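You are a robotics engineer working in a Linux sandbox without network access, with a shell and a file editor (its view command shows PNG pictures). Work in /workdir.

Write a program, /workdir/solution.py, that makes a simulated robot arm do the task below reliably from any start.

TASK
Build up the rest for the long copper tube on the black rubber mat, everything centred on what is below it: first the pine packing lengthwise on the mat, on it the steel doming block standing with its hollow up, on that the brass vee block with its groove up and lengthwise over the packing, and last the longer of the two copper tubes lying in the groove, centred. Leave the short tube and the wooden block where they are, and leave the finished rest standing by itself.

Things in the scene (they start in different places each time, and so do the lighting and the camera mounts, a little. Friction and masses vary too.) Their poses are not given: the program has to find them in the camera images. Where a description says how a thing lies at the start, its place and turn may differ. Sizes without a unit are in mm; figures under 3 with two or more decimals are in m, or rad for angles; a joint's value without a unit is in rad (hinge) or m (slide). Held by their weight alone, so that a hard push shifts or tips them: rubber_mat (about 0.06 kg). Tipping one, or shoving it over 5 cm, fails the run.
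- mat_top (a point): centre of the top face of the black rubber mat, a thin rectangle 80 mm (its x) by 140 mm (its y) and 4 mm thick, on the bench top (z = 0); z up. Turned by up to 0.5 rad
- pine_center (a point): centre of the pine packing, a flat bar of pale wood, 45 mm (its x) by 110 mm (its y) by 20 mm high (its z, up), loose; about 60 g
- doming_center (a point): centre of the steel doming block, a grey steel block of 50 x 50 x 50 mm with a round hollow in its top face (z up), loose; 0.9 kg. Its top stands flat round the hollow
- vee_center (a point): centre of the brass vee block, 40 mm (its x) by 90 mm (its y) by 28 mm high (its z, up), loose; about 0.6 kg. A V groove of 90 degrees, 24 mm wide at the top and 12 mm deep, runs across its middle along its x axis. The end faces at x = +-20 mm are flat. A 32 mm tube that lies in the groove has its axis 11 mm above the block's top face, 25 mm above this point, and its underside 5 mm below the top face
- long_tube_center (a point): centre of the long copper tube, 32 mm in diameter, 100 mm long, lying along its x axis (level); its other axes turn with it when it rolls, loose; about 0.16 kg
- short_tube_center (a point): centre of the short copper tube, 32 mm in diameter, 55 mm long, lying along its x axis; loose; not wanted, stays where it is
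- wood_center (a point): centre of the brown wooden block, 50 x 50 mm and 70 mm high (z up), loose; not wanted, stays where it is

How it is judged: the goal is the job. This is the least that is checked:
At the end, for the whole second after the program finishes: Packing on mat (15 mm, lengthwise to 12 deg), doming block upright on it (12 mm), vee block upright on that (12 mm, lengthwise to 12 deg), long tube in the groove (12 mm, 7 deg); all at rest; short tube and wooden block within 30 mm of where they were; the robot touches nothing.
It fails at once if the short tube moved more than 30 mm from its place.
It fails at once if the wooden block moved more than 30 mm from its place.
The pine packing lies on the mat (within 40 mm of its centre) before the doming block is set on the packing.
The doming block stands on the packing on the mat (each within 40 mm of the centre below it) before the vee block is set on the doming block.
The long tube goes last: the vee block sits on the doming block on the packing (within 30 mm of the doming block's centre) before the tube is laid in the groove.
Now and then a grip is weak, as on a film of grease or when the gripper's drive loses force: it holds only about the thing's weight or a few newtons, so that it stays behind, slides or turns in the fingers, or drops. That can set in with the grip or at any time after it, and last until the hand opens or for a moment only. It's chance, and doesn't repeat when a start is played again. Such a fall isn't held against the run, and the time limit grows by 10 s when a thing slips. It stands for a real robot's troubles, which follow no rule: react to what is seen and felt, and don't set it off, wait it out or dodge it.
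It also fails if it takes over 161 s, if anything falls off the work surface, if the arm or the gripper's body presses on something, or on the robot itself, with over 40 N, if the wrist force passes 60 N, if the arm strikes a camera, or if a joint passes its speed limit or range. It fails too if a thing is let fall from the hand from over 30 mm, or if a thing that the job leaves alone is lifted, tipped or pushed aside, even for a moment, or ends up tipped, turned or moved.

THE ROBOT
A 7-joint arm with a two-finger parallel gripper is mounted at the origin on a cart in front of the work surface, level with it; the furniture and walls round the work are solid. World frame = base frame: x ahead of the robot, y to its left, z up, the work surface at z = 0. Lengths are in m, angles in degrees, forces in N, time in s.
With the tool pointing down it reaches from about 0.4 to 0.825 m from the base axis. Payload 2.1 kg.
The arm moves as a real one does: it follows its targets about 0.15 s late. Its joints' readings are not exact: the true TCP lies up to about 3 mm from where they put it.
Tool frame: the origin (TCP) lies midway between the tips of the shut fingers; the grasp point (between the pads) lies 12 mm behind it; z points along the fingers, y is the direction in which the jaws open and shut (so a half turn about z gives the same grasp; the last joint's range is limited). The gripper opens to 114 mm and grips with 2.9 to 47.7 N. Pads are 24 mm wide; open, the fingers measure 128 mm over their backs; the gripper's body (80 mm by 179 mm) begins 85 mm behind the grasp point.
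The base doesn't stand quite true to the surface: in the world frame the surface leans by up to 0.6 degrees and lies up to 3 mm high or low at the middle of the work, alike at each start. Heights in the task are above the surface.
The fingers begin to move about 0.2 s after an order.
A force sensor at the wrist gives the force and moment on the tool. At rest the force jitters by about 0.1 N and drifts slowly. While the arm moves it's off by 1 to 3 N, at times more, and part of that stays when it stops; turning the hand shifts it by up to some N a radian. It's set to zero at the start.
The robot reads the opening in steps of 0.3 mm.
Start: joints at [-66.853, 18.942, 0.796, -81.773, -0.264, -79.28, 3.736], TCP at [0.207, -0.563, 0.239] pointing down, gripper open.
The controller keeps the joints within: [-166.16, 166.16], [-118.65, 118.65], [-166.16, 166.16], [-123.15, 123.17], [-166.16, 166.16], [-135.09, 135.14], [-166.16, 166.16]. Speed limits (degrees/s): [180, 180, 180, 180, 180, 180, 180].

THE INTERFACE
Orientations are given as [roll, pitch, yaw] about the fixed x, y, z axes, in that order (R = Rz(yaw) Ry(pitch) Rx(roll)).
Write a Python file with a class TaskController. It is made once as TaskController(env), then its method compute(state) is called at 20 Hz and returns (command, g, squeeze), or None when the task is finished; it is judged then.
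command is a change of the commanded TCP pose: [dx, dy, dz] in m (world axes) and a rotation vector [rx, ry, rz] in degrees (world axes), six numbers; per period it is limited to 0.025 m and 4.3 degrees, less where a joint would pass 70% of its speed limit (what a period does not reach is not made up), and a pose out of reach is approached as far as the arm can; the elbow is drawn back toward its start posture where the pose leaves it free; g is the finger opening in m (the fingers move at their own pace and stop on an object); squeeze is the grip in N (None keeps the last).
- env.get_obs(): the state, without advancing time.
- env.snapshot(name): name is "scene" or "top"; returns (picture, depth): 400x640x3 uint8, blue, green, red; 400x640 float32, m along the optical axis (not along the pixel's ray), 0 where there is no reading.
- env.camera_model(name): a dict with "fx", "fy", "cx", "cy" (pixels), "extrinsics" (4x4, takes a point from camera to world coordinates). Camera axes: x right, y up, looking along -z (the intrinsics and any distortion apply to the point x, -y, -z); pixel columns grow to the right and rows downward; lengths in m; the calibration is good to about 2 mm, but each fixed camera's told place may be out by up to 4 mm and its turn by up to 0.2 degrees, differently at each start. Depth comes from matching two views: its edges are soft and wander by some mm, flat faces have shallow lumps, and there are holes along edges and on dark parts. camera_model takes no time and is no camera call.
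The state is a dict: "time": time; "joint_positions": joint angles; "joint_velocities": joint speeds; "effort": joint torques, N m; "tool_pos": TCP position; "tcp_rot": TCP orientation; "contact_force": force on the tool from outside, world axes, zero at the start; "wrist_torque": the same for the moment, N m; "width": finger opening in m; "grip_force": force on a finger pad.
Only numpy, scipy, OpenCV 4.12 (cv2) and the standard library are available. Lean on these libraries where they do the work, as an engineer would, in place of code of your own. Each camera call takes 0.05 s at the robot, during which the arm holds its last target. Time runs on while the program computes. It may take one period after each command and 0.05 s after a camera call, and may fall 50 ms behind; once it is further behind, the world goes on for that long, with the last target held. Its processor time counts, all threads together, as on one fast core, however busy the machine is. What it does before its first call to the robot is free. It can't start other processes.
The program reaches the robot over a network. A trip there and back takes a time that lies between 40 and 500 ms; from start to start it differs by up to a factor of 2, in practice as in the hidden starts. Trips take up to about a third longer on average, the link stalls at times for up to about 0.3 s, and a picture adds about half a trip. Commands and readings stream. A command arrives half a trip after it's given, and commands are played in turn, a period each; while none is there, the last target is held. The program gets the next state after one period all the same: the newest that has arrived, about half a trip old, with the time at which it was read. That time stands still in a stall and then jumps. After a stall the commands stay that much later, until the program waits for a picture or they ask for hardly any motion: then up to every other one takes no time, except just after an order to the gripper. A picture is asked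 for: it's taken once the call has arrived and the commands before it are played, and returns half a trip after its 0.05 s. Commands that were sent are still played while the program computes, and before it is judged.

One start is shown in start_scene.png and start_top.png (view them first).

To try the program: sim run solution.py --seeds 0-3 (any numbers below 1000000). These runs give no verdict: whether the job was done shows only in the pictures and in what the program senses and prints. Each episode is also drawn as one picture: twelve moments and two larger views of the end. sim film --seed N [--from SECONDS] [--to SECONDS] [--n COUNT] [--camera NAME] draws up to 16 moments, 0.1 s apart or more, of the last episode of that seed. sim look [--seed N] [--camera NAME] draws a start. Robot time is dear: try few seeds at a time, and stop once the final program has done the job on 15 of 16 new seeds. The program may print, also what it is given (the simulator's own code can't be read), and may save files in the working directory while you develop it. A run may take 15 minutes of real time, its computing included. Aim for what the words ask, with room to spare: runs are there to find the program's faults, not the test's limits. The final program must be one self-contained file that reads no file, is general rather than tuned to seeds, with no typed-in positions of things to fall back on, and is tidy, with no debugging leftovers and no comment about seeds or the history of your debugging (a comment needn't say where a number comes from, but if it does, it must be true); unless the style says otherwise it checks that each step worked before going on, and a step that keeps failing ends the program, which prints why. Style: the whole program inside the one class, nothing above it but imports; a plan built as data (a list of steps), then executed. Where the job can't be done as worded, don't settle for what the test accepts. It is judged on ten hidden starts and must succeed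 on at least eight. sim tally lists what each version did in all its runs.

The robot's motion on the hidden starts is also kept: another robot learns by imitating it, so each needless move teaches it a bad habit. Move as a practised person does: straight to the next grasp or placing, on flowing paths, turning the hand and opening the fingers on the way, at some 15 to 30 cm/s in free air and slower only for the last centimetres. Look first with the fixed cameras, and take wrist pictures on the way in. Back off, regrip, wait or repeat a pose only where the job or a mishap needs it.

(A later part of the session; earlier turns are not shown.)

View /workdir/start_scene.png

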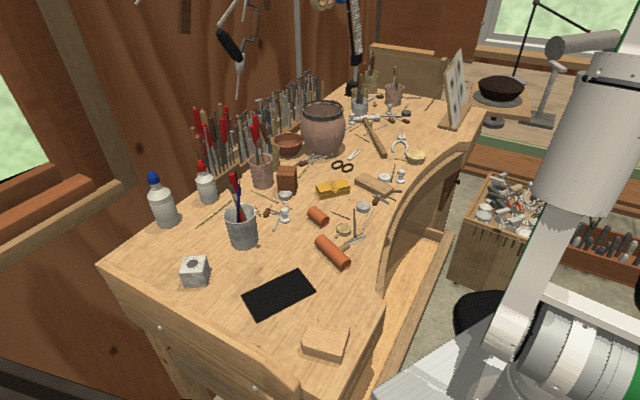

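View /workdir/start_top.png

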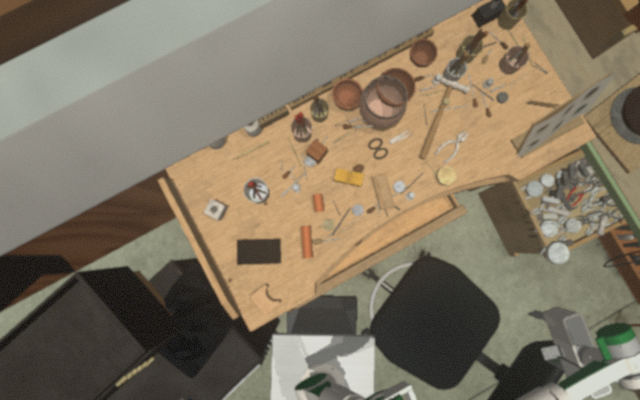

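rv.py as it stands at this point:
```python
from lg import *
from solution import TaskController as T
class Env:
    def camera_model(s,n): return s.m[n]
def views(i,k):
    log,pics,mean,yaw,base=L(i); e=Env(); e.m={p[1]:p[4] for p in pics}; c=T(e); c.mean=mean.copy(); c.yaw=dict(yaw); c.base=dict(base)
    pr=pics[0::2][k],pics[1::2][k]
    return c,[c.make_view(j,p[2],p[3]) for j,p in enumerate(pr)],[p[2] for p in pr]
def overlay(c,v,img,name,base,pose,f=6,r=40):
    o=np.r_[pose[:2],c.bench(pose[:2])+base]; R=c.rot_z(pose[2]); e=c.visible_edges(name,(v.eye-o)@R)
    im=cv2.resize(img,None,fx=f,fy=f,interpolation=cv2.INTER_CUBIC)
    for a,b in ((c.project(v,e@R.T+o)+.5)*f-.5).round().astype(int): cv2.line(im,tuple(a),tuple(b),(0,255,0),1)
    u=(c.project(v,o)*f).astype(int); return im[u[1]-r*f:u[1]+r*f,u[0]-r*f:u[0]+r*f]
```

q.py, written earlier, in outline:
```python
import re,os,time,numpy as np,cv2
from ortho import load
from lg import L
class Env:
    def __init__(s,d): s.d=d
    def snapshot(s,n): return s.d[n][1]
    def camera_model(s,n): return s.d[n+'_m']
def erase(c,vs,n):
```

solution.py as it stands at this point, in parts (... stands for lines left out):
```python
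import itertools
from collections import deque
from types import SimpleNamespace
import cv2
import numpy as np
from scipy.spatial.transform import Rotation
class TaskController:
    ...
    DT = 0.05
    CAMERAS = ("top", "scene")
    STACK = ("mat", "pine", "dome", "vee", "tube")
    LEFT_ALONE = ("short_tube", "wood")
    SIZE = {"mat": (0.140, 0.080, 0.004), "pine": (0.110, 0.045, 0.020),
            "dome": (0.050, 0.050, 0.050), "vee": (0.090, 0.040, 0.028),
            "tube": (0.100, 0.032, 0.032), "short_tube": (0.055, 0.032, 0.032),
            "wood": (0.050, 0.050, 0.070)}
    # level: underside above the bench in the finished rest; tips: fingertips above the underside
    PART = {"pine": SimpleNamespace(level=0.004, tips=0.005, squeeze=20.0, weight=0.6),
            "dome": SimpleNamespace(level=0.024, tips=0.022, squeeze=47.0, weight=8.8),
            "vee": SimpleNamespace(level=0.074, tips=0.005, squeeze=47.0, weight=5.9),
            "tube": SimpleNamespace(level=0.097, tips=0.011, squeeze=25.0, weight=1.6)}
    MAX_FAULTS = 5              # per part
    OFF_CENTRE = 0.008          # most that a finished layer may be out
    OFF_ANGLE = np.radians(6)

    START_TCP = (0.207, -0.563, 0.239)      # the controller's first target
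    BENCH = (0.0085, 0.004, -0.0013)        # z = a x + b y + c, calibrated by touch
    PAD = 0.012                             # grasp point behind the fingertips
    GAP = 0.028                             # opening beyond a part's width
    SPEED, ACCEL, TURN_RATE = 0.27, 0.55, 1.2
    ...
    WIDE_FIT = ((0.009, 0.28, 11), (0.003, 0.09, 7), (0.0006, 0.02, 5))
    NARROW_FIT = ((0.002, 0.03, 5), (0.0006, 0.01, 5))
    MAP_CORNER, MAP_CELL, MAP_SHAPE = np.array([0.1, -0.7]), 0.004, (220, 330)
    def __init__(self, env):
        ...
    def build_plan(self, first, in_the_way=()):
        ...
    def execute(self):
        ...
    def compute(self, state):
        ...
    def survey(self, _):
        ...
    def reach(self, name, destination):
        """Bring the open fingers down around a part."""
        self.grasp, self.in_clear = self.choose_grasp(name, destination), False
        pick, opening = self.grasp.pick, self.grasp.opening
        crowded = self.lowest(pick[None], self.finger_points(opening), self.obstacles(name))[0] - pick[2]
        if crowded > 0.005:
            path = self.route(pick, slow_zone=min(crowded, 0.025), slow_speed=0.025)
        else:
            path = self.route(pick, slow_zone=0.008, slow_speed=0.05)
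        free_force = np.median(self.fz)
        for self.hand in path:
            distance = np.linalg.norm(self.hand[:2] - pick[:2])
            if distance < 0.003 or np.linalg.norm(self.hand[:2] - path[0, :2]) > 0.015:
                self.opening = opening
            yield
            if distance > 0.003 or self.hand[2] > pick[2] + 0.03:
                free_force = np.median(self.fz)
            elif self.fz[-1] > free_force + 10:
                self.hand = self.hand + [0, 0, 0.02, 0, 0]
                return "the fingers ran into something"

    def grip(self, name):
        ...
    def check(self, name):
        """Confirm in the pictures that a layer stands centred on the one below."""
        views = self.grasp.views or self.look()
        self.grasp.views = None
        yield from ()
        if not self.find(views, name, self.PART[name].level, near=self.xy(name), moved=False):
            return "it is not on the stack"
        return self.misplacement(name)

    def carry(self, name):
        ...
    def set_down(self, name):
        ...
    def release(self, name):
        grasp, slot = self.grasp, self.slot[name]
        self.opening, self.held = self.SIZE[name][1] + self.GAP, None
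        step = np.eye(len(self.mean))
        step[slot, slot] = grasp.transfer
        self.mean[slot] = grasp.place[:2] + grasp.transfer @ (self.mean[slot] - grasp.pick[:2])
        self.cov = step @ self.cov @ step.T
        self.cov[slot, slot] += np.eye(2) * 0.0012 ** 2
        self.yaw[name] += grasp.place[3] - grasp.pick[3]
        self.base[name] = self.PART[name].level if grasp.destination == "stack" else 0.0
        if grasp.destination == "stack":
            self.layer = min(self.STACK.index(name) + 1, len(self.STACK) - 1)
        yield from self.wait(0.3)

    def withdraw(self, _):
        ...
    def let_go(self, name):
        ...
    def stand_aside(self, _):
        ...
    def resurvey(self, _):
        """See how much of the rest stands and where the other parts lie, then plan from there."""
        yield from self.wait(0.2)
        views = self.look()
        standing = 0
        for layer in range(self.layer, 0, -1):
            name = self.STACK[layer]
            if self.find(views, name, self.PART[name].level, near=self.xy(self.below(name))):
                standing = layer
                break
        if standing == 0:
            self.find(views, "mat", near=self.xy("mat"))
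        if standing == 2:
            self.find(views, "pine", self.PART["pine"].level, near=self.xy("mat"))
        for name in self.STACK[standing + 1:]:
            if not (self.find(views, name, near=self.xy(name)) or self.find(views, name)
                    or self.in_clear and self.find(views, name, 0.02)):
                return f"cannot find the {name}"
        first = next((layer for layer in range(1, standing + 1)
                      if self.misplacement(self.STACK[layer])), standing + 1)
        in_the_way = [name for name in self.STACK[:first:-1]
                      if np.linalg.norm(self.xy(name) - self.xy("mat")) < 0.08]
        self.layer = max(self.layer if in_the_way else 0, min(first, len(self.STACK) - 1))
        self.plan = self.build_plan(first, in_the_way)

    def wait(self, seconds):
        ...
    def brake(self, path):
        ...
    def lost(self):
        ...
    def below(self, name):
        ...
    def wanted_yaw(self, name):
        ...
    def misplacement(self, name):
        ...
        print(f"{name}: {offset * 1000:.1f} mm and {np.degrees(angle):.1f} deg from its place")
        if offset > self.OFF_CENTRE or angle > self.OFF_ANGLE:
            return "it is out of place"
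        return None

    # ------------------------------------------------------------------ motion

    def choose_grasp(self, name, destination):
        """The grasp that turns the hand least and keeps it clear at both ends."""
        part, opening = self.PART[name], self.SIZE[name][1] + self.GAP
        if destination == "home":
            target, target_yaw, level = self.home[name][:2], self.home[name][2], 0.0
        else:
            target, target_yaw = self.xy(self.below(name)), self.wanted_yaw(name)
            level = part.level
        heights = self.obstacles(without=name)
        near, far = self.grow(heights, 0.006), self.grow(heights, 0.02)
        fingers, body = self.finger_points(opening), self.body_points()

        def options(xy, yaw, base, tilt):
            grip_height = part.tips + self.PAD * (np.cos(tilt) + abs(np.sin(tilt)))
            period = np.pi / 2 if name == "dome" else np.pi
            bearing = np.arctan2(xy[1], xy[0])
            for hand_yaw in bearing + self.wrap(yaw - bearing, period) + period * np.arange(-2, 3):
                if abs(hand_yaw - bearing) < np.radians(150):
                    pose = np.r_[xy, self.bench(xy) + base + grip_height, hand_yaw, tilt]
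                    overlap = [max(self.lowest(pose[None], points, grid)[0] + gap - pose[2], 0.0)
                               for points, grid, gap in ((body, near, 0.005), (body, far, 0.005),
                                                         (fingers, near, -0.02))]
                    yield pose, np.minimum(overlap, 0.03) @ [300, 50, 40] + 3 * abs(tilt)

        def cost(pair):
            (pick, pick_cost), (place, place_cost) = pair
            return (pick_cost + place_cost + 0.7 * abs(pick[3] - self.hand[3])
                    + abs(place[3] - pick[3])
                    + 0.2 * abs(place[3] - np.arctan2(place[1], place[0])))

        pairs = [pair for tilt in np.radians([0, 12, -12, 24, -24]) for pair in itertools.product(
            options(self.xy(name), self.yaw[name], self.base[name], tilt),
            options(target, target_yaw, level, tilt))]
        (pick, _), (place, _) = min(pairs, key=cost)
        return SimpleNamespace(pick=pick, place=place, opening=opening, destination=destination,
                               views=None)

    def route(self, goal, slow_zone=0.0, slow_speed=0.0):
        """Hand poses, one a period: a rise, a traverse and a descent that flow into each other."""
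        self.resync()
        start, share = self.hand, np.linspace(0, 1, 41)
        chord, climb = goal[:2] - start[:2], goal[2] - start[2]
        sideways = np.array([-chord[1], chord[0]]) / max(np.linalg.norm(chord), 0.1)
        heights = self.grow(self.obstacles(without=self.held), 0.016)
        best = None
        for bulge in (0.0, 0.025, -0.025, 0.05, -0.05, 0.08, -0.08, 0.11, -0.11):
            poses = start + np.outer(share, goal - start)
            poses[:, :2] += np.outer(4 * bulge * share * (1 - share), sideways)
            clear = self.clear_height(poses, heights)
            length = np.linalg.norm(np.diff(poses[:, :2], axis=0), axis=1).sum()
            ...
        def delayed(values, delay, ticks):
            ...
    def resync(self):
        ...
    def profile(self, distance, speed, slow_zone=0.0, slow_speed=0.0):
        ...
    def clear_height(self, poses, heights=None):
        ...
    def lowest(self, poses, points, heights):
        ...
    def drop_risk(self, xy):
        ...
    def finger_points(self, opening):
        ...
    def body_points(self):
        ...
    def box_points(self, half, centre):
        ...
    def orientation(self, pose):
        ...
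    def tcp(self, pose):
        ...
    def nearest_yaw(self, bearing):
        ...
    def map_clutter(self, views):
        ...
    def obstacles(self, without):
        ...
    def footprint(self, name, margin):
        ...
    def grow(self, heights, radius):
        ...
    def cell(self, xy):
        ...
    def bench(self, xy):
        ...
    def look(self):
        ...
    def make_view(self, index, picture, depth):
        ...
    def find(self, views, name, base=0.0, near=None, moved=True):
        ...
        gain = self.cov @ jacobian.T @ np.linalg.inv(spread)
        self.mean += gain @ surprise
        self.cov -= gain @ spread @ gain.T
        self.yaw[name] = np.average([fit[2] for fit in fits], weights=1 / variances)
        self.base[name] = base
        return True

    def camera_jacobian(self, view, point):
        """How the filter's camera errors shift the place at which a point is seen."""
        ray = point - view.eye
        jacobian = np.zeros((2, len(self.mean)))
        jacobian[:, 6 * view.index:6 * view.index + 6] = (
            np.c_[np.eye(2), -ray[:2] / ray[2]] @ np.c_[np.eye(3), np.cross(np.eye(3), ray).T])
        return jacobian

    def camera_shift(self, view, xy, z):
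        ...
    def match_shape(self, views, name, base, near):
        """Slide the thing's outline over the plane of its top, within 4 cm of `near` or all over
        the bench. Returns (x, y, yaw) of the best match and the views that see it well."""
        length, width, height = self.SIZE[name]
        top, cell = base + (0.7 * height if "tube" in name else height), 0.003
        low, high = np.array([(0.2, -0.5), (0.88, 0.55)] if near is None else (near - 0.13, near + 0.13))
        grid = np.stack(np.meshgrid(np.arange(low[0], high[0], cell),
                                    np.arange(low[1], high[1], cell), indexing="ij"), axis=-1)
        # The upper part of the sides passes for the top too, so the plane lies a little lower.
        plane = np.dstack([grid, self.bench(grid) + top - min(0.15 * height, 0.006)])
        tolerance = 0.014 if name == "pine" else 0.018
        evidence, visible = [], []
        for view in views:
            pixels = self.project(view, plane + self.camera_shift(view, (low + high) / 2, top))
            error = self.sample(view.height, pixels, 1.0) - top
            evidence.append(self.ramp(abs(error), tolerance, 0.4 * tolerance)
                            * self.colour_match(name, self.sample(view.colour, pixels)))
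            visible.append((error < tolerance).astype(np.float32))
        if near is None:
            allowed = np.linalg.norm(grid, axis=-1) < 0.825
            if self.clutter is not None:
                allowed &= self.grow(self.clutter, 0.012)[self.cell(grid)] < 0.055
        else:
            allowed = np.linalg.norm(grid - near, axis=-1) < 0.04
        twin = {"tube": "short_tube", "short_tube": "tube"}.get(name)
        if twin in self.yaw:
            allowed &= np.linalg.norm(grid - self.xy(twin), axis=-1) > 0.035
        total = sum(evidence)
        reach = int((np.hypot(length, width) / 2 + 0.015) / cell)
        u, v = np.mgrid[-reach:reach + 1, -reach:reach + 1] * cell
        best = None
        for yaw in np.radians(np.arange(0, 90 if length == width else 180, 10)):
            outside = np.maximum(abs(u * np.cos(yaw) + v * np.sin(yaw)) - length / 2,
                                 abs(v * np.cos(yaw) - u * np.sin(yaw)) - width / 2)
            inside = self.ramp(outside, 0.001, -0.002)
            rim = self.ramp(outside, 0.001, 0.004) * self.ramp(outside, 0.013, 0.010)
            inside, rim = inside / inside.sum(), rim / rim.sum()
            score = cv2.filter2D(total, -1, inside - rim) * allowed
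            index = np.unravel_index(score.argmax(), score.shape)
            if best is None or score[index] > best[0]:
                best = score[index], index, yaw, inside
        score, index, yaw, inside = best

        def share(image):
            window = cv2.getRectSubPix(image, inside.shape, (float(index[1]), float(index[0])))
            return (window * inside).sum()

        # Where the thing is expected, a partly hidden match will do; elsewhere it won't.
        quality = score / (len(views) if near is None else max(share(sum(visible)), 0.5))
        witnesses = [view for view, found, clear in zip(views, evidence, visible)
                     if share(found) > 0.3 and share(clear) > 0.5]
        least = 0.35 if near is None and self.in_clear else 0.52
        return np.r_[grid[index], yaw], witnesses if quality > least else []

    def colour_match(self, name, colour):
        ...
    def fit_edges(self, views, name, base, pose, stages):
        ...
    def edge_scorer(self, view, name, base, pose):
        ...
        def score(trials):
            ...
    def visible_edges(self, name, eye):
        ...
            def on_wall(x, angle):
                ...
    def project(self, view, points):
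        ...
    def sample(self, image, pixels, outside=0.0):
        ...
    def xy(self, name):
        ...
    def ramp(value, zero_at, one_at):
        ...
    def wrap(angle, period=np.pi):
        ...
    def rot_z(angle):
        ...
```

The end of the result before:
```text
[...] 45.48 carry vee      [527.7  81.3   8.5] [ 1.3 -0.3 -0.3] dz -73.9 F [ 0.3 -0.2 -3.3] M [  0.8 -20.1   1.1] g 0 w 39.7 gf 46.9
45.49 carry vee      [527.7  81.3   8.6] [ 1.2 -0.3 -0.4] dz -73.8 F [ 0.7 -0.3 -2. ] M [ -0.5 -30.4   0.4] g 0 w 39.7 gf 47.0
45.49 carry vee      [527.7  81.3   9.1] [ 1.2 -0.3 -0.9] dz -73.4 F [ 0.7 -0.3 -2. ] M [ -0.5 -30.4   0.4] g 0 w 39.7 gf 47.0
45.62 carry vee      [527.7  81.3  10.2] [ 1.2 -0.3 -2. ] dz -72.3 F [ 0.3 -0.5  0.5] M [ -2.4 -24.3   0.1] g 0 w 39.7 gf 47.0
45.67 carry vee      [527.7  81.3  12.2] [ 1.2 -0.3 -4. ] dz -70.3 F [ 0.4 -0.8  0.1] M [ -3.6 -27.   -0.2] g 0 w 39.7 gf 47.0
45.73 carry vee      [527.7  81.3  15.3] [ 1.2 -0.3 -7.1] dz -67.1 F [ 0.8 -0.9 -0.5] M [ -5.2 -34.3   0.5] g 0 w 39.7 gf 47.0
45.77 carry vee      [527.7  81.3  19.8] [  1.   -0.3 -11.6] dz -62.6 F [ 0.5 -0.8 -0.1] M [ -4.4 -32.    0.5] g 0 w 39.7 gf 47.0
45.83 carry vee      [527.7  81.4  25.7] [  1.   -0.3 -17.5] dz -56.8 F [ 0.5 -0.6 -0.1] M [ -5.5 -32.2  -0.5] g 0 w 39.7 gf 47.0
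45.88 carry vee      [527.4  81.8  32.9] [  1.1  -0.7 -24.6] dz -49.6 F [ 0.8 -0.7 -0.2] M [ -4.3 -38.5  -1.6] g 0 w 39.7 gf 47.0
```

```bash
cd /workdir; python3 - <<'E'
from rv import *
from q import T as T2, Env as E2, mk
for i in range(9):
    log,pics,*_=L(i); c=T2(E2(mk(i,0))); v=c.look(); o=[]
    for n in c.SIZE: c.find(v,n)
    for n in ('pine','dome','vee'):
        g=[l for l in log if l[0] in('carry '+n,'let_go pine')and l[4]['grip_force']>15]
        if not g: continue
        l=g[3 if len(g)>3 else 0]; p=np.r_[c.xy(n),c.yaw[n]]
        ys=[c.fit_edges(w,n,0,p,((.002,.1,9),(.0007,.02,7)))[2] for w in([v[0]],[v[1]],v)]
        o.append('%s w%.1f %s'%(n,l[4]['width']*1e3,np.degrees(c.wrap(np.array(ys)-l[1][3],np.pi/2))))
    print(i,*o,sep=' | ')
log,pics,*_=L(8); print([(round(p[0],1),p[1]) for p in pics])
row=[]
for k,n,xy in((1,'pine',(.5437,.1058)),(3,'dome',(.4977,.06)),(4,'dome',(.4977,.06))):
    c,vs,ims=views(8,k); c.find(vs,n,0,np.array(xy)); print(c.xy(n),np.degrees(c.yaw[n]))
    row.append(np.vstack([overlay(c,v,im,n,0,np.r_[c.xy(n)+c.camera_shift(v,c.xy(n),.02)[:2],c.yaw[n]],7,36) for v,im in zip(vs,ims)]))
cv2.imwrite('pics/a.png',np.hstack(row))
E
```

View /workdir/pics/a.png

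```text
0 | pine w45.0 [-1.6  0.2 -0.8] | dome w50.0 [-1.  -1.  -0.7] | vee w40.0 [ 2.1 -1.2  1. ]
1 | pine w45.9 [4.9 3.8 4.2] | dome w49.7 [ 1.5 -0.3 -0. ] | vee w39.7 [0. 0. 0.]
2 | pine w45.0 [ 0.7  0.4 -0. ] | dome w49.7 [ 1.1 -2.8 -2.4] | vee w39.7 [ 0.8 -1.  -0.7]
3 | pine w45.0 [-0.6  0.4 -1.3] | dome w49.7 [-1.6  0.5 -0.2] | vee w39.7 [ 1.  -0.1  0.2]
4 | pine w45.0 [-0. -0. -0.] | dome w49.7 [ 1.3 -0.5 -0.5] | vee w39.7 [-0.4  0.4  0.4]
5 | pine w45.0 [-0.5 -0.1 -0.1] | dome w50.0 [ 3.  -0.3  0.8] | vee w39.7 [ 0.1 -0.6 -0.6]
6 | pine w45.0 [-0.2 -0.2 -0.2] | dome w49.7 [ 1.6 -1.3  0.2] | vee w39.7 [ 0.8 -1.3 -1. ]
7 | pine w45.0 [ 0.5  0.5 -0.3] | dome w50.0 [-1.7 -0.3 -0.6] | vee w50.0 [-6.  -4.3 -5.4]
8 | pine w45.0 [ 0.   0.  -0.8] | dome w50.6 [-0.4  0.9  0.6] | vee w39.7 [-1.1  0.7 -0.4]
[(0.0, 'top'), (0.0, 'scene'), (9.2, 'top'), (9.2, 'scene'), (20.2, 'top'), (20.2, 'scene'), (23.2, 'top'), (23.2, 'scene'), (28.4, 'top'), (28.4, 'scene'), (38.5, 'top'), (38.5, 'scene'), (42.2, 'top'), (42.2, 'scene'), (52.5, 'top'), (52.5, 'scene'), (58.3, 'top'), (58.3, 'scene')]
[0.5 0.1] 130.3161146455894
[0.5 0.1] 40.198648753328655
[0.5 0.1] 44.323944878270574
```

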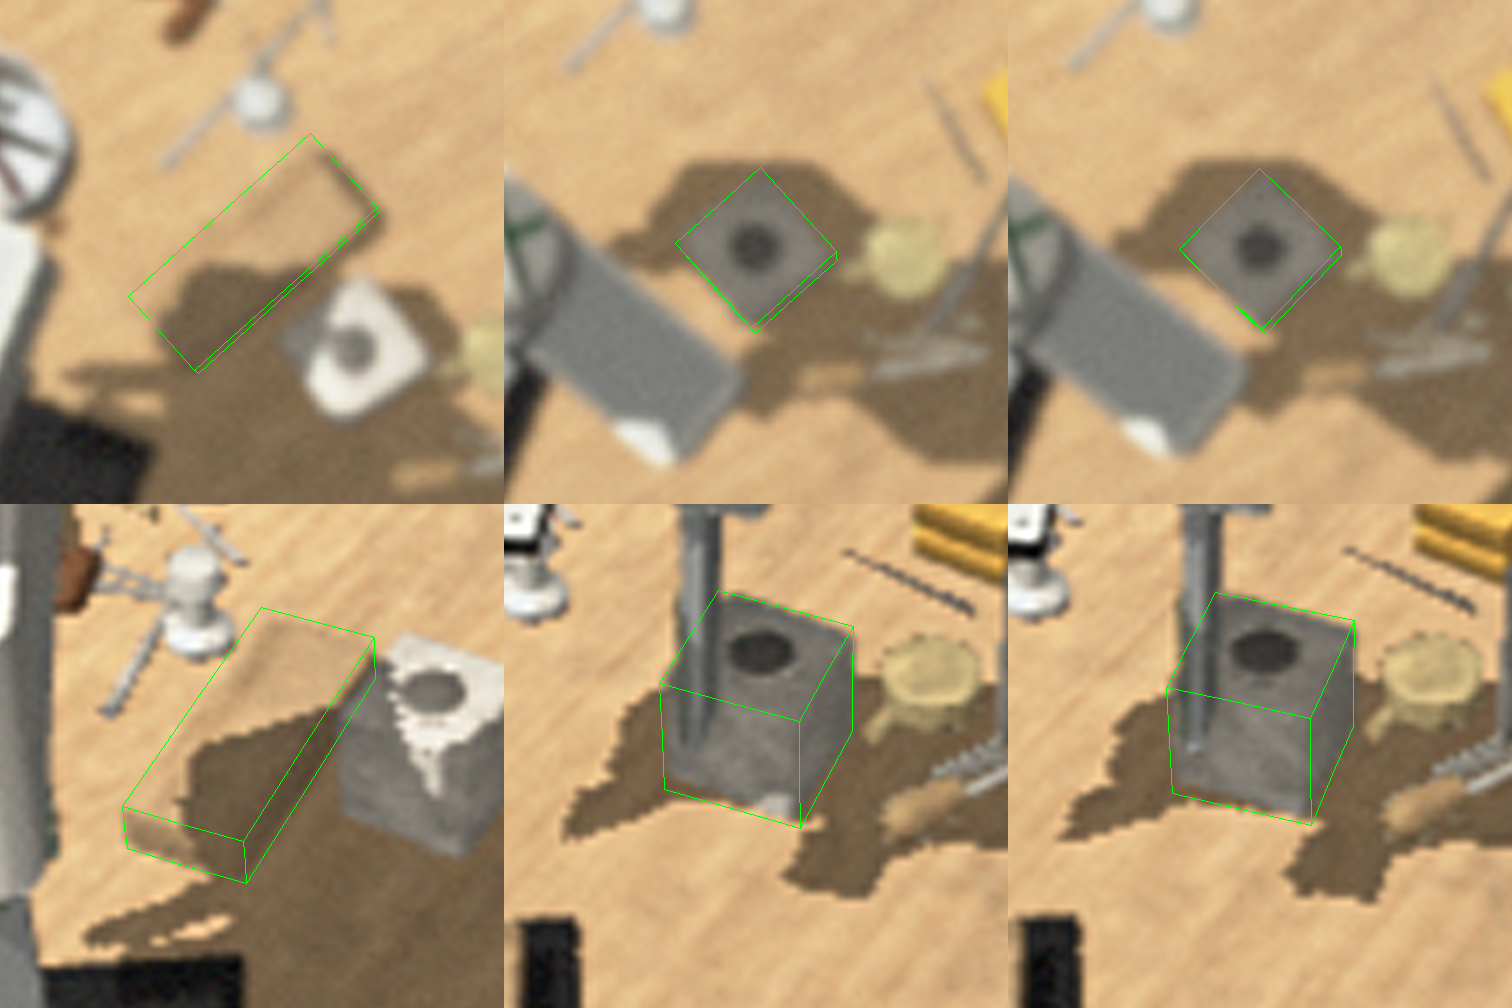

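```bash
cd /workdir; python3 - <<'E'
s=open('solution.py').read()
def rep(a,b):
    global s
    assert s.count(a)==1,a
    s=s.replace(a,b)
rep('tips=0.022, squeeze=47.0','tips=0.022, squeeze=32.0')
rep('tips=0.005, squeeze=47.0','tips=0.005, squeeze=32.0')
rep('''        top, cell = base + (0.7 * height if "tube" in name else height), 0.003
''','''        top, cell = base + (0.7 * height if "tube" in name else height), 0.003
        # The upper part of a block's sides passes for its top too, so its plane lies a little lower.
        level = top if "tube" in name else top - min(0.15 * height, 0.006)
''')
rep('''        # The upper part of the sides passes for the top too, so the plane lies a little lower.
        plane = np.dstack([grid, self.bench(grid) + top - min(0.15 * height, 0.006)])
''','''        plane = np.dstack([grid, self.bench(grid) + level])
''')
rep('''    def camera_jacobian(self''','''    def right_way_up(self, views, name):
        """Whether the doming block shows its dark hollow, the vee block its groove, on top."""
        if name == "dome":
            angles = np.linspace(0, 2 * np.pi, 12, endpoint=False)
            spokes = np.c_[np.cos(angles), np.sin(angles)]
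            points, least = np.stack([0.005 * spokes, 0.018 * spokes]), 0.15
        elif name == "vee":
            across = np.tile(np.linspace(-0.01, 0.01, 6), 2)
            points, least = np.stack([np.c_[np.repeat([-x, x], 6), across] for x in (0.002, 0.028)]), 0.002
        else:
            return True
        xy, top = self.xy(name), self.base[name] + self.SIZE[name][2]
        points = points @ self.rot_z(self.yaw[name])[:, :2].T + np.r_[xy, self.bench(xy) + top]
        steps = []
        for view in views:
            pixels = self.project(view, points + self.camera_shift(view, xy, top))
            height = self.sample(view.height, pixels, 1.0)
            if np.mean(abs(height - top) < 0.02) > 0.7:
                inner, outer = self.sample(view.colour, pixels)[..., 1] if name == "dome" else height
                steps.append(np.median(outer - inner))
        return max(steps, default=0.0) > least

    def camera_jacobian(self''')
a=s.index('    def choose_grasp'); b=s.index('    def route')
s=s[:a]+'''    def choose_grasp(self, name, destination):
        """The grasp that turns the hand least and keeps it clear at both ends."""
        if destination == "home":
            target, target_yaw, level = self.home[name][:2], self.home[name][2], 0.0
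        else:
            target, target_yaw = self.xy(self.below(name)), self.wanted_yaw(name)
            level = self.PART[name].level
        heights = self.obstacles(without=name)
        near, far = self.grow(heights, 0.006), self.grow(heights, 0.02)
        body, period = self.body_points(), np.pi / 2 if name == "dome" else np.pi

        def options(xy, yaw, base, tilt, slide, opening):
            """Hand poses on a part that lies at `xy`, each with what it costs in clearance."""
            bearing = np.arctan2(xy[1], xy[0])
            yaws = self.wrap(yaw - bearing, period) + period * np.arange(-2, 3)
            yaws = bearing + yaws[abs(yaws) < np.radians(150)]
            z = (self.bench(xy) + base + self.PART[name].tips
                 + self.PAD * (np.cos(tilt) + abs(np.sin(tilt))))
            poses = np.array([np.r_[xy + slide * self.rot_z(a)[:2, 0], z, a, tilt] for a in yaws])
            fingers = self.finger_points(opening)
            cost = sum(weight * np.clip(self.lowest(poses, points, grid) + gap - z, 0, 0.03)
                       for points, grid, gap, weight in ((body, near, 0.005, 300), (body, far, 0.005, 50),
                                                         (fingers, near, -0.015, 80)))
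            return zip(poses, cost)

        best = None
        slides = (0.0, 0.025, -0.025) if name == "pine" else (0.0,)
        for tilt, slide, gap in itertools.product((0.0, 0.2, -0.2, 0.4, -0.4), slides,
                                                  (self.GAP, 0.6 * self.GAP)):
            opening = self.SIZE[name][1] + gap
            awkward = 3 * abs(tilt) + 40 * abs(slide) + 40 * (self.GAP - gap)
            if best is not None and awkward > best.cost:
                continue
            for (pick, pick_cost), (place, place_cost) in itertools.product(
                    options(self.xy(name), self.yaw[name], self.base[name], tilt, slide, opening),
                    options(target, target_yaw, level, tilt, slide, opening)):
                turning = (0.7 * abs(pick[3] - self.hand[3]) + abs(place[3] - pick[3])
                           + 0.2 * abs(place[3] - np.arctan2(place[1], place[0])))
                cost = awkward + pick_cost + place_cost + turning
                if best is None or cost < best.cost:
                    best = SimpleNamespace(cost=cost, pick=pick, place=place.copy(), opening=opening,
                                           destination=destination, views=None)
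        return best

'''+s[b:]
rep('''        crowded = self.lowest(pick[None], self.finger_points(opening), self.obstacles(name))[0] - pick[2]
        if crowded > 0.005:
            path = self.route(pick, slow_zone=min(crowded, 0.025), slow_speed=0.025)
        else:
            path = self.route(pick, slow_zone=0.008, slow_speed=0.05)
''','''        # Where something lies under the fingers, they go down slowly enough to stop on it.
        crowding = self.lowest(pick[None], self.finger_points(opening), self.obstacles(name))[0] - pick[2]
        slow_zone, slow_speed = (min(crowding, 0.07), 0.02) if crowding > 0.008 else (0.008, 0.05)
        path = self.route(pick, slow_zone, slow_speed)
''')
rep("self.hand[2] > pick[2] + 0.03:","self.hand[2] > pick[2] + slow_zone + 0.02:")
rep("self.fz[-1] > free_force + 10:","self.fz[-1] > free_force + 7:")
rep('''        self.opening, self.held = self.SIZE[name][1] + self.GAP, None
        step''','''        self.opening, self.held = self.SIZE[name][1] + self.GAP, None
        step''')
rep('''            return "it is not on the stack"
''','''            return "it is not on the stack"
        if not self.right_way_up(views, name):
            return "it has tipped over"
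''')
a=s.index('        for name in self.STACK[standing + 1:]:'); b=s.index('        first = next(')
s=s[:a]+'''        tube_was = self.xy("tube")
        for name in self.STACK[standing + 1:]:
            if not self.find_again(views, name):
                return f"cannot find the {name}"
        for name in self.STACK[standing:]:
            if not self.right_way_up(views, name):
                return f"the {name} has tipped over"
        for _ in range(10):
            if standing == 4 or np.linalg.norm(self.xy("tube") - tube_was) < 0.003:
                break
            tube_was = self.xy("tube")          # it may still be rolling
            yield
            if not self.find_again(self.look(), "tube"):
                return "cannot find the tube"
'''+s[b:]
rep('''    def right_way_up(self''','''    def find_again(self, views, name):
        """Look for a part where it was, then all over the bench, then lying on something low."""
        return (self.find(views, name, near=self.xy(name)) or self.find(views, name)
                or self.in_clear and self.find(views, name, base=0.02))

    def right_way_up(self''')
open('solution.py','w').write(s)
E
cat > up.py <<'E'
import q,numpy as np,os
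from q import *
src=q.src.replace("        return max(steps","        self.steps=steps\n        return max(steps"); ns={}; exec(src,ns); T=ns['TaskController']
np.set_printoptions(precision=2,suppress=True)
for i in range(12):
    c=T(Env(load(i))); v=c.look()
    for n in c.SIZE: c.find(v,n)
    print(i,[(c.right_way_up(v,n),np.array(c.steps)*k) for n,k in(('dome',1),('vee',1e3))])
for i in range(7):
    c=T(Env(mk(i,0))); v=c.look(); o=[]
    for n in c.SIZE: c.find(v,n)
    for k,n,f in((1,'pine',0),(2,'dome',1),(3,'vee',1e3)):
        c.env=Env(mk(i,k)); v=c.look(); c.find(v,n,c.PART[n].level,c.xy(c.below(n)))
        if f: o.append((c.right_way_up(v,n),np.array(c.steps)*f))
    print('log',i,o)
E
export OMP_NUM_THREADS=1 OPENBLAS_NUM_THREADS=1; python3 up.py; python3 off.py | cut -c1-130
```

```text
0 [(np.True_, array([0.47, 0.56], dtype=float32)), (np.True_, array([9.14, 6.82], dtype=float32))]
1 [(np.True_, array([0.49, 0.63], dtype=float32)), (np.True_, array([ 4.03, 11.28], dtype=float32))]
2 [(np.True_, array([0.41, 0.64], dtype=float32)), (np.True_, array([5.37, 2.73], dtype=float32))]
3 [(np.True_, array([0.51, 0.67], dtype=float32)), (np.True_, array([7.56, 5.48], dtype=float32))]
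4 [(np.True_, array([0.47, 0.55], dtype=float32)), (np.True_, array([ 7.88, 15.77], dtype=float32))]
5 [(np.True_, array([0.43, 0.6 ], dtype=float32)), (np.True_, array([4.4 , 3.21], dtype=float32))]
6 [(np.True_, array([0.43, 0.55], dtype=float32)), (np.True_, array([1.25, 6.96], dtype=float32))]
7 [(np.True_, array([0.47, 0.52], dtype=float32)), (np.True_, array([5.74, 7.85], dtype=float32))]
8 [(np.True_, array([0.45, 0.56], dtype=float32)), (np.True_, array([4.93, 5.02], dtype=float32))]
9 [(np.True_, array([0.4 , 0.58], dtype=float32)), (np.True_, array([7.88, 7.47], dtype=float32))]
10 [(np.True_, array([0.39, 0.55], dtype=float32)), (np.True_, array([2.77, 5.36], dtype=float32))]
11 [(np.True_, array([0.5 , 0.68], dtype=float32)), (np.True_, array([ 7.57, 14.44], dtype=float32))]
log 0 [(np.True_, array([0.48, 0.65], dtype=float32)), (np.True_, array([7.7 , 9.03], dtype=float32))]
log 1 [(np.True_, array([0.4 , 0.56], dtype=float32)), (np.True_, array([ 7.01, 11.29], dtype=float32))]
log 2 [(np.True_, array([0.4 , 0.64], dtype=float32)), (np.True_, array([ 7.87, 10.25], dtype=float32))]
log 3 [(np.True_, array([0.47, 0.55], dtype=float32)), (np.True_, array([  10.48, -161.4 ], dtype=float32))]
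log 4 [(np.True_, array([0.48, 0.63], dtype=float32)), (np.True_, array([6.67, 8.12], dtype=float32))]
log 5 [(np.True_, array([0.41, 0.6 ], dtype=float32)), (np.True_, array([9.12], dtype=float32))]
log 6 [(np.True_, array([0.47, 0.51], dtype=float32)), (np.True_, array([4.9 , 8.06], dtype=float32))]
0 [] cpu 0.85 []
   pine [ 0.543 -0.026  0.02  -1.54   0.   ] [-2.056  0.   ] T 3.5 3.0 zmax 0.251 0.076 cpu 0.02 [0.028, 0.028] vmax 0.28 2.0
   dome [ 0.54  -0.195  0.037 -2.411  0.   ] [-2.056  0.   ] T 2.9 3.5 zmax 0.090 0.107 cpu 0.02 [0.028, 0.028] vmax 0.27 0.8
   vee [0.592 0.392 0.022 0.139 0.   ] [1.085 0.   ] T 3.5 3.1 zmax 0.118 0.139 cpu 0.02 [0.028, 0.028] vmax 0.27 3.4
   tube [ 0.671 -0.137  0.027  1.207  0.   ] [-0.486  0.   ] T 3.0 3.5 zmax 0.150 0.175 cpu 0.02 [0.028, 0.028] vmax 0.27 3.4
1 [] cpu 0.88 []
   pine [ 0.675  0.014  0.021 -0.219  0.   ] [-1.118  0.   ] T 3.9 3.4 zmax 0.251 0.107 cpu 0.02 [0.028, 0.028] vmax 0.28 2.0
   dome [ 0.441 -0.075  0.036 -0.798  0.   ] [-1.118  0.   ] T 2.6 3.2 zmax 0.089 0.105 cpu 0.01 [0.028, 0.028] vmax 0.27 0.8
   vee [ 0.655 -0.267  0.02  -1.922  0.   ] [-1.118  0.   ] T 3.8 4.2 zmax 0.114 0.135 cpu 0.02 [0.028, 0.028] vmax 0.27 1.1
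   tube [ 0.561  0.334  0.028 -1.537  0.   ] [0.453 0.   ] T 2.2 3.8 zmax 0.152 0.180 cpu 0.02 [0.028, 0.028] vmax 0.28 3.4
2 [] cpu 0.89 []
   pine [ 0.573  0.349  0.022 -0.607  0.   ] [-1.488  0.   ] T 4.8 3.0 zmax 0.251 0.069 cpu 0.02 [0.028, 0.028] vmax 0.27 2.8
   dome [ 0.453 -0.027  0.036 -1.659  0.   ] [-1.488  0.   ] T 2.2 2.9 zmax 0.090 0.094 cpu 0.01 [0.028, 0.028] vmax 0.27 0.7
   vee [0.662 0.046 0.022 0.141 0.   ] [1.653 0.   ] T 3.0 3.4 zmax 0.119 0.139 cpu 0.02 [0.028, 0.028] vmax 0.18 3.4
   tube [ 0.554 -0.079  0.026  0.698  0.   ] [0.083 0.   ] T 2.4 3.1 zmax 0.152 0.175 cpu 0.02 [0.028, 0.028] vmax 0.28 2.9
3 [] cpu 0.90 []
   pine [ 0.634  0.007  0.021 -1.196  0.   ] [-1.981  0.   ] T 4.0 3.2 zmax 0.251 0.104 cpu 0.02 [0.028, 0.028] vmax 0.27 2.1
   dome [ 0.497  0.059  0.037 -0.956  0.   ] [-0.41  0.  ] T 2.4 2.7 zmax 0.091 0.094 cpu 0.02 [0.028, 0.028] vmax 0.26 3.4
   vee [ 0.574 -0.09   0.02  -1.032  0.   ] [-1.981  0.   ] T 2.9 3.4 zmax 0.116 0.138 cpu 0.02 [0.028, 0.028] vmax 0.28 2.1
   tube [0.548 0.381 0.028 0.308 0.   ] [-0.41  0.  ] T 3.5 2.8 zmax 0.141 0.162 cpu 0.02 [0.028, 0.028] vmax 0.29 3.4
4 [] cpu 0.89 []
   pine [ 0.608 -0.209  0.02  -2.227  0.   ] [-1.991  0.   ] T 3.2 3.8 zmax 0.251 0.089 cpu 0.02 [0.028, 0.028] vmax 0.28 1.5
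   dome [ 0.664  0.008  0.038 -1.229  0.   ] [-0.42  0.  ] T 2.4 3.2 zmax 0.092 0.100 cpu 0.02 [0.028, 0.028] vmax 0.27 2.4
   vee [ 0.519 -0.04   0.02   1.115  0.   ] [1.151 0.   ] T 2.8 2.8 zmax 0.126 0.140 cpu 0.02 [0.028, 0.028] vmax 0.28 3.4
   tube [ 0.483  0.32   0.027 -0.393  0.   ] [-0.42  0.  ] T 2.8 2.8 zmax 0.141 0.174 cpu 0.02 [0.028, 0.028] vmax 0.28 3.4
5 [] cpu 0.92 []
   pine [ 0.531 -0.056  0.02   0.263  0.   ] [1.447 0.   ] T 3.4 3.1 zmax 0.251 0.082 cpu 0.03 [0.028, 0.028] vmax 0.28 3.4
   dome [0.586 0.335 0.039 2.17  0.   ] [1.447 0.   ] T 2.5 3.1 zmax 0.093 0.098 cpu 0.02 [0.028, 0.028] vmax 0.25 2.2
   vee [ 0.637 -0.218  0.02  -0.423  0.   ] [-1.694  0.   ] T 3.2 3.6 zmax 0.118 0.140 cpu 0.02 [0.028, 0.028] vmax 0.27 3.4
   tube [ 0.702  0.068  0.03  -0.844 -0.2  ] [-0.124 -0.2  ] T 2.6 3.1 zmax 0.146 0.173 cpu 0.02 [0.02, 0.028] vmax 0.27 2.6
6 [] cpu 0.87 []
   pine [ 0.614 -0.206  0.02  -1.085  0.   ] [-1.786  0.   ] T 3.2 4.0 zmax 0.251 0.088 cpu 0.02 [0.028, 0.02] vmax 0.28 1.1
   dome [ 0.434 -0.067  0.036 -2.256  0.   ] [-1.786  0.   ] T 2.8 3.2 zmax 0.089 0.097 cpu 0.02 [0.028, 0.02] vmax 0.27 1.1
   vee [ 0.603  0.337  0.022 -0.903  0.   ] [-1.786  0.   ] T 2.2 2.8 zmax 0.126 0.129 cpu 0.02 [0.028, 0.028] vmax 0.21 3.4
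   tube [ 0.634 -0.028  0.027 -1.371  0.   ] [-0.216  0.   ] T 2.7 3.2 zmax 0.152 0.188 cpu 0.01 [0.028, 0.028] vmax 0.28 2.7
7 [] cpu 0.91 []
   pine [ 0.587  0.366  0.022 -0.938  0.   ] [-1.849  0.   ] T 4.9 2.9 zmax 0.251 0.068 cpu 0.02 [0.028, 0.028] vmax 0.31 3.4
   dome [ 0.542 -0.15   0.037 -1.441  0.   ] [-1.849  0.   ] T 3.2 3.7 zmax 0.089 0.098 cpu 0.02 [0.028, 0.028] vmax 0.27 0.7
   vee [ 0.44   0.086  0.02  -0.054  0.   ] [1.293 0.   ] T 3.1 3.1 zmax 0.125 0.144 cpu 0.02 [0.028, 0.028] vmax 0.18 3.4
   tube [ 0.597 -0.334  0.025  1.366  0.   ] [-0.278  0.   ] T 3.9 4.5 zmax 0.146 0.166 cpu 0.02 [0.028, 0.028] vmax 0.27 2.1
8 [] cpu 0.96 []
   pine [ 0.659 -0.276  0.02  -2.26   0.   ] [-1.288  0.   ] T 3.2 4.4 zmax 0.251 0.088 cpu 0.03 [0.028, 0.028] vmax 0.28 1.5
   dome [ 0.551  0.366  0.039 -1.244  0.   ] [-1.288  0.   ] T 2.0 2.5 zmax 0.090 0.111 cpu 0.01 [0.028, 0.028] vmax 0.23 0.2
   vee [ 0.565 -0.05   0.02  -0.784  0.   ] [-1.288  0.   ] T 2.9 3.5 zmax 0.116 0.138 cpu 0.02 [0.028, 0.028] vmax 0.27 1.1
   tube [0.427 0.06  0.026 1.06  0.   ] [0.283 0.   ] T 3.5 2.9 zmax 0.152 0.180 cpu 0.02 [0.028, 0.028] vmax 0.29 3.4
9 [] cpu 0.93 []
   pine [ 0.582 -0.209  0.02  -0.001  0.   ] [1.212 0.   ] T 3.2 3.5 zmax 0.251 0.085 cpu 0.03 [0.028, 0.028] vmax 0.28 2.5
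   dome [ 0.426 -0.064  0.036  1.948  0.   ] [1.212 0.   ] T 2.2 2.8 zmax 0.089 0.110 cpu 0.02 [0.028, 0.028] vmax 0.27 2.9
   vee [0.556 0.373 0.022 2.768 0.   ] [1.212 0.   ] T 2.9 3.4 zmax 0.118 0.141 cpu 0.02 [0.028, 0.028] vmax 0.21 3.4
   tube [ 0.612 -0.091  0.027  2.119  0.   ] [2.783 0.   ] T 2.5 3.2 zmax 0.151 0.174 cpu 0.02 [0.028, 0.028] vmax 0.28 2.6
10 [] cpu 0.90 []
   pine [ 0.611 -0.078  0.021 -1.879  0.   ] [-1.293  0.   ] T 3.5 3.5 zmax 0.251 0.085 cpu 0.02 [0.028, 0.028] vmax 0.28 1.2
   dome [0.676 0.055 0.039 0.19  0.   ] [0.278 0.   ] T 2.9 3.4 zmax 0.090 0.114 cpu 0.01 [0.028, 0.028] vmax 0.27 3.3
   vee [0.6   0.356 0.022 0.783 0.   ] [1.849 0.   ] T 2.5 3.0 zmax 0.116 0.140 cpu 0.02 [0.028, 0.028] vmax 0.28 3.4
   tube [ 0.49   0.038  0.026 -0.531  0.   ] [0.278 0.   ] T 3.5 2.8 zmax 0.165 0.175 cpu 0.02 [0.028, 0.028] vmax 0.29 3.4
11 [] cpu 0.91 []
   pine [ 0.641 -0.079  0.021 -1.539  0.   ] [-2.038  0.   ] T 3.5 3.7 zmax 0.251 0.103 cpu 0.02 [0.028, 0.028] vmax 0.28 0.9
   dome [ 0.437  0.04   0.037 -1.232  0.   ] [-0.468  0.   ] T 2.2 2.7 zmax 0.089 0.106 cpu 0.02 [0.028, 0.028] vmax 0.27 3.1
   vee [ 0.602  0.374  0.022 -1.517  0.   ] [-2.038  0.   ] T 2.5 2.8 zmax 0.123 0.142 cpu 0.02 [0.02, 0.028] vmax 0.28 3.4
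   tube [ 0.671 -0.221  0.027 -0.02   0.   ] [-0.468  0.   ] T 3.6 4.2 zmax 0.149 0.172 cpu 0.02 [0.028, 0.028] vmax 0.28 3.0
```

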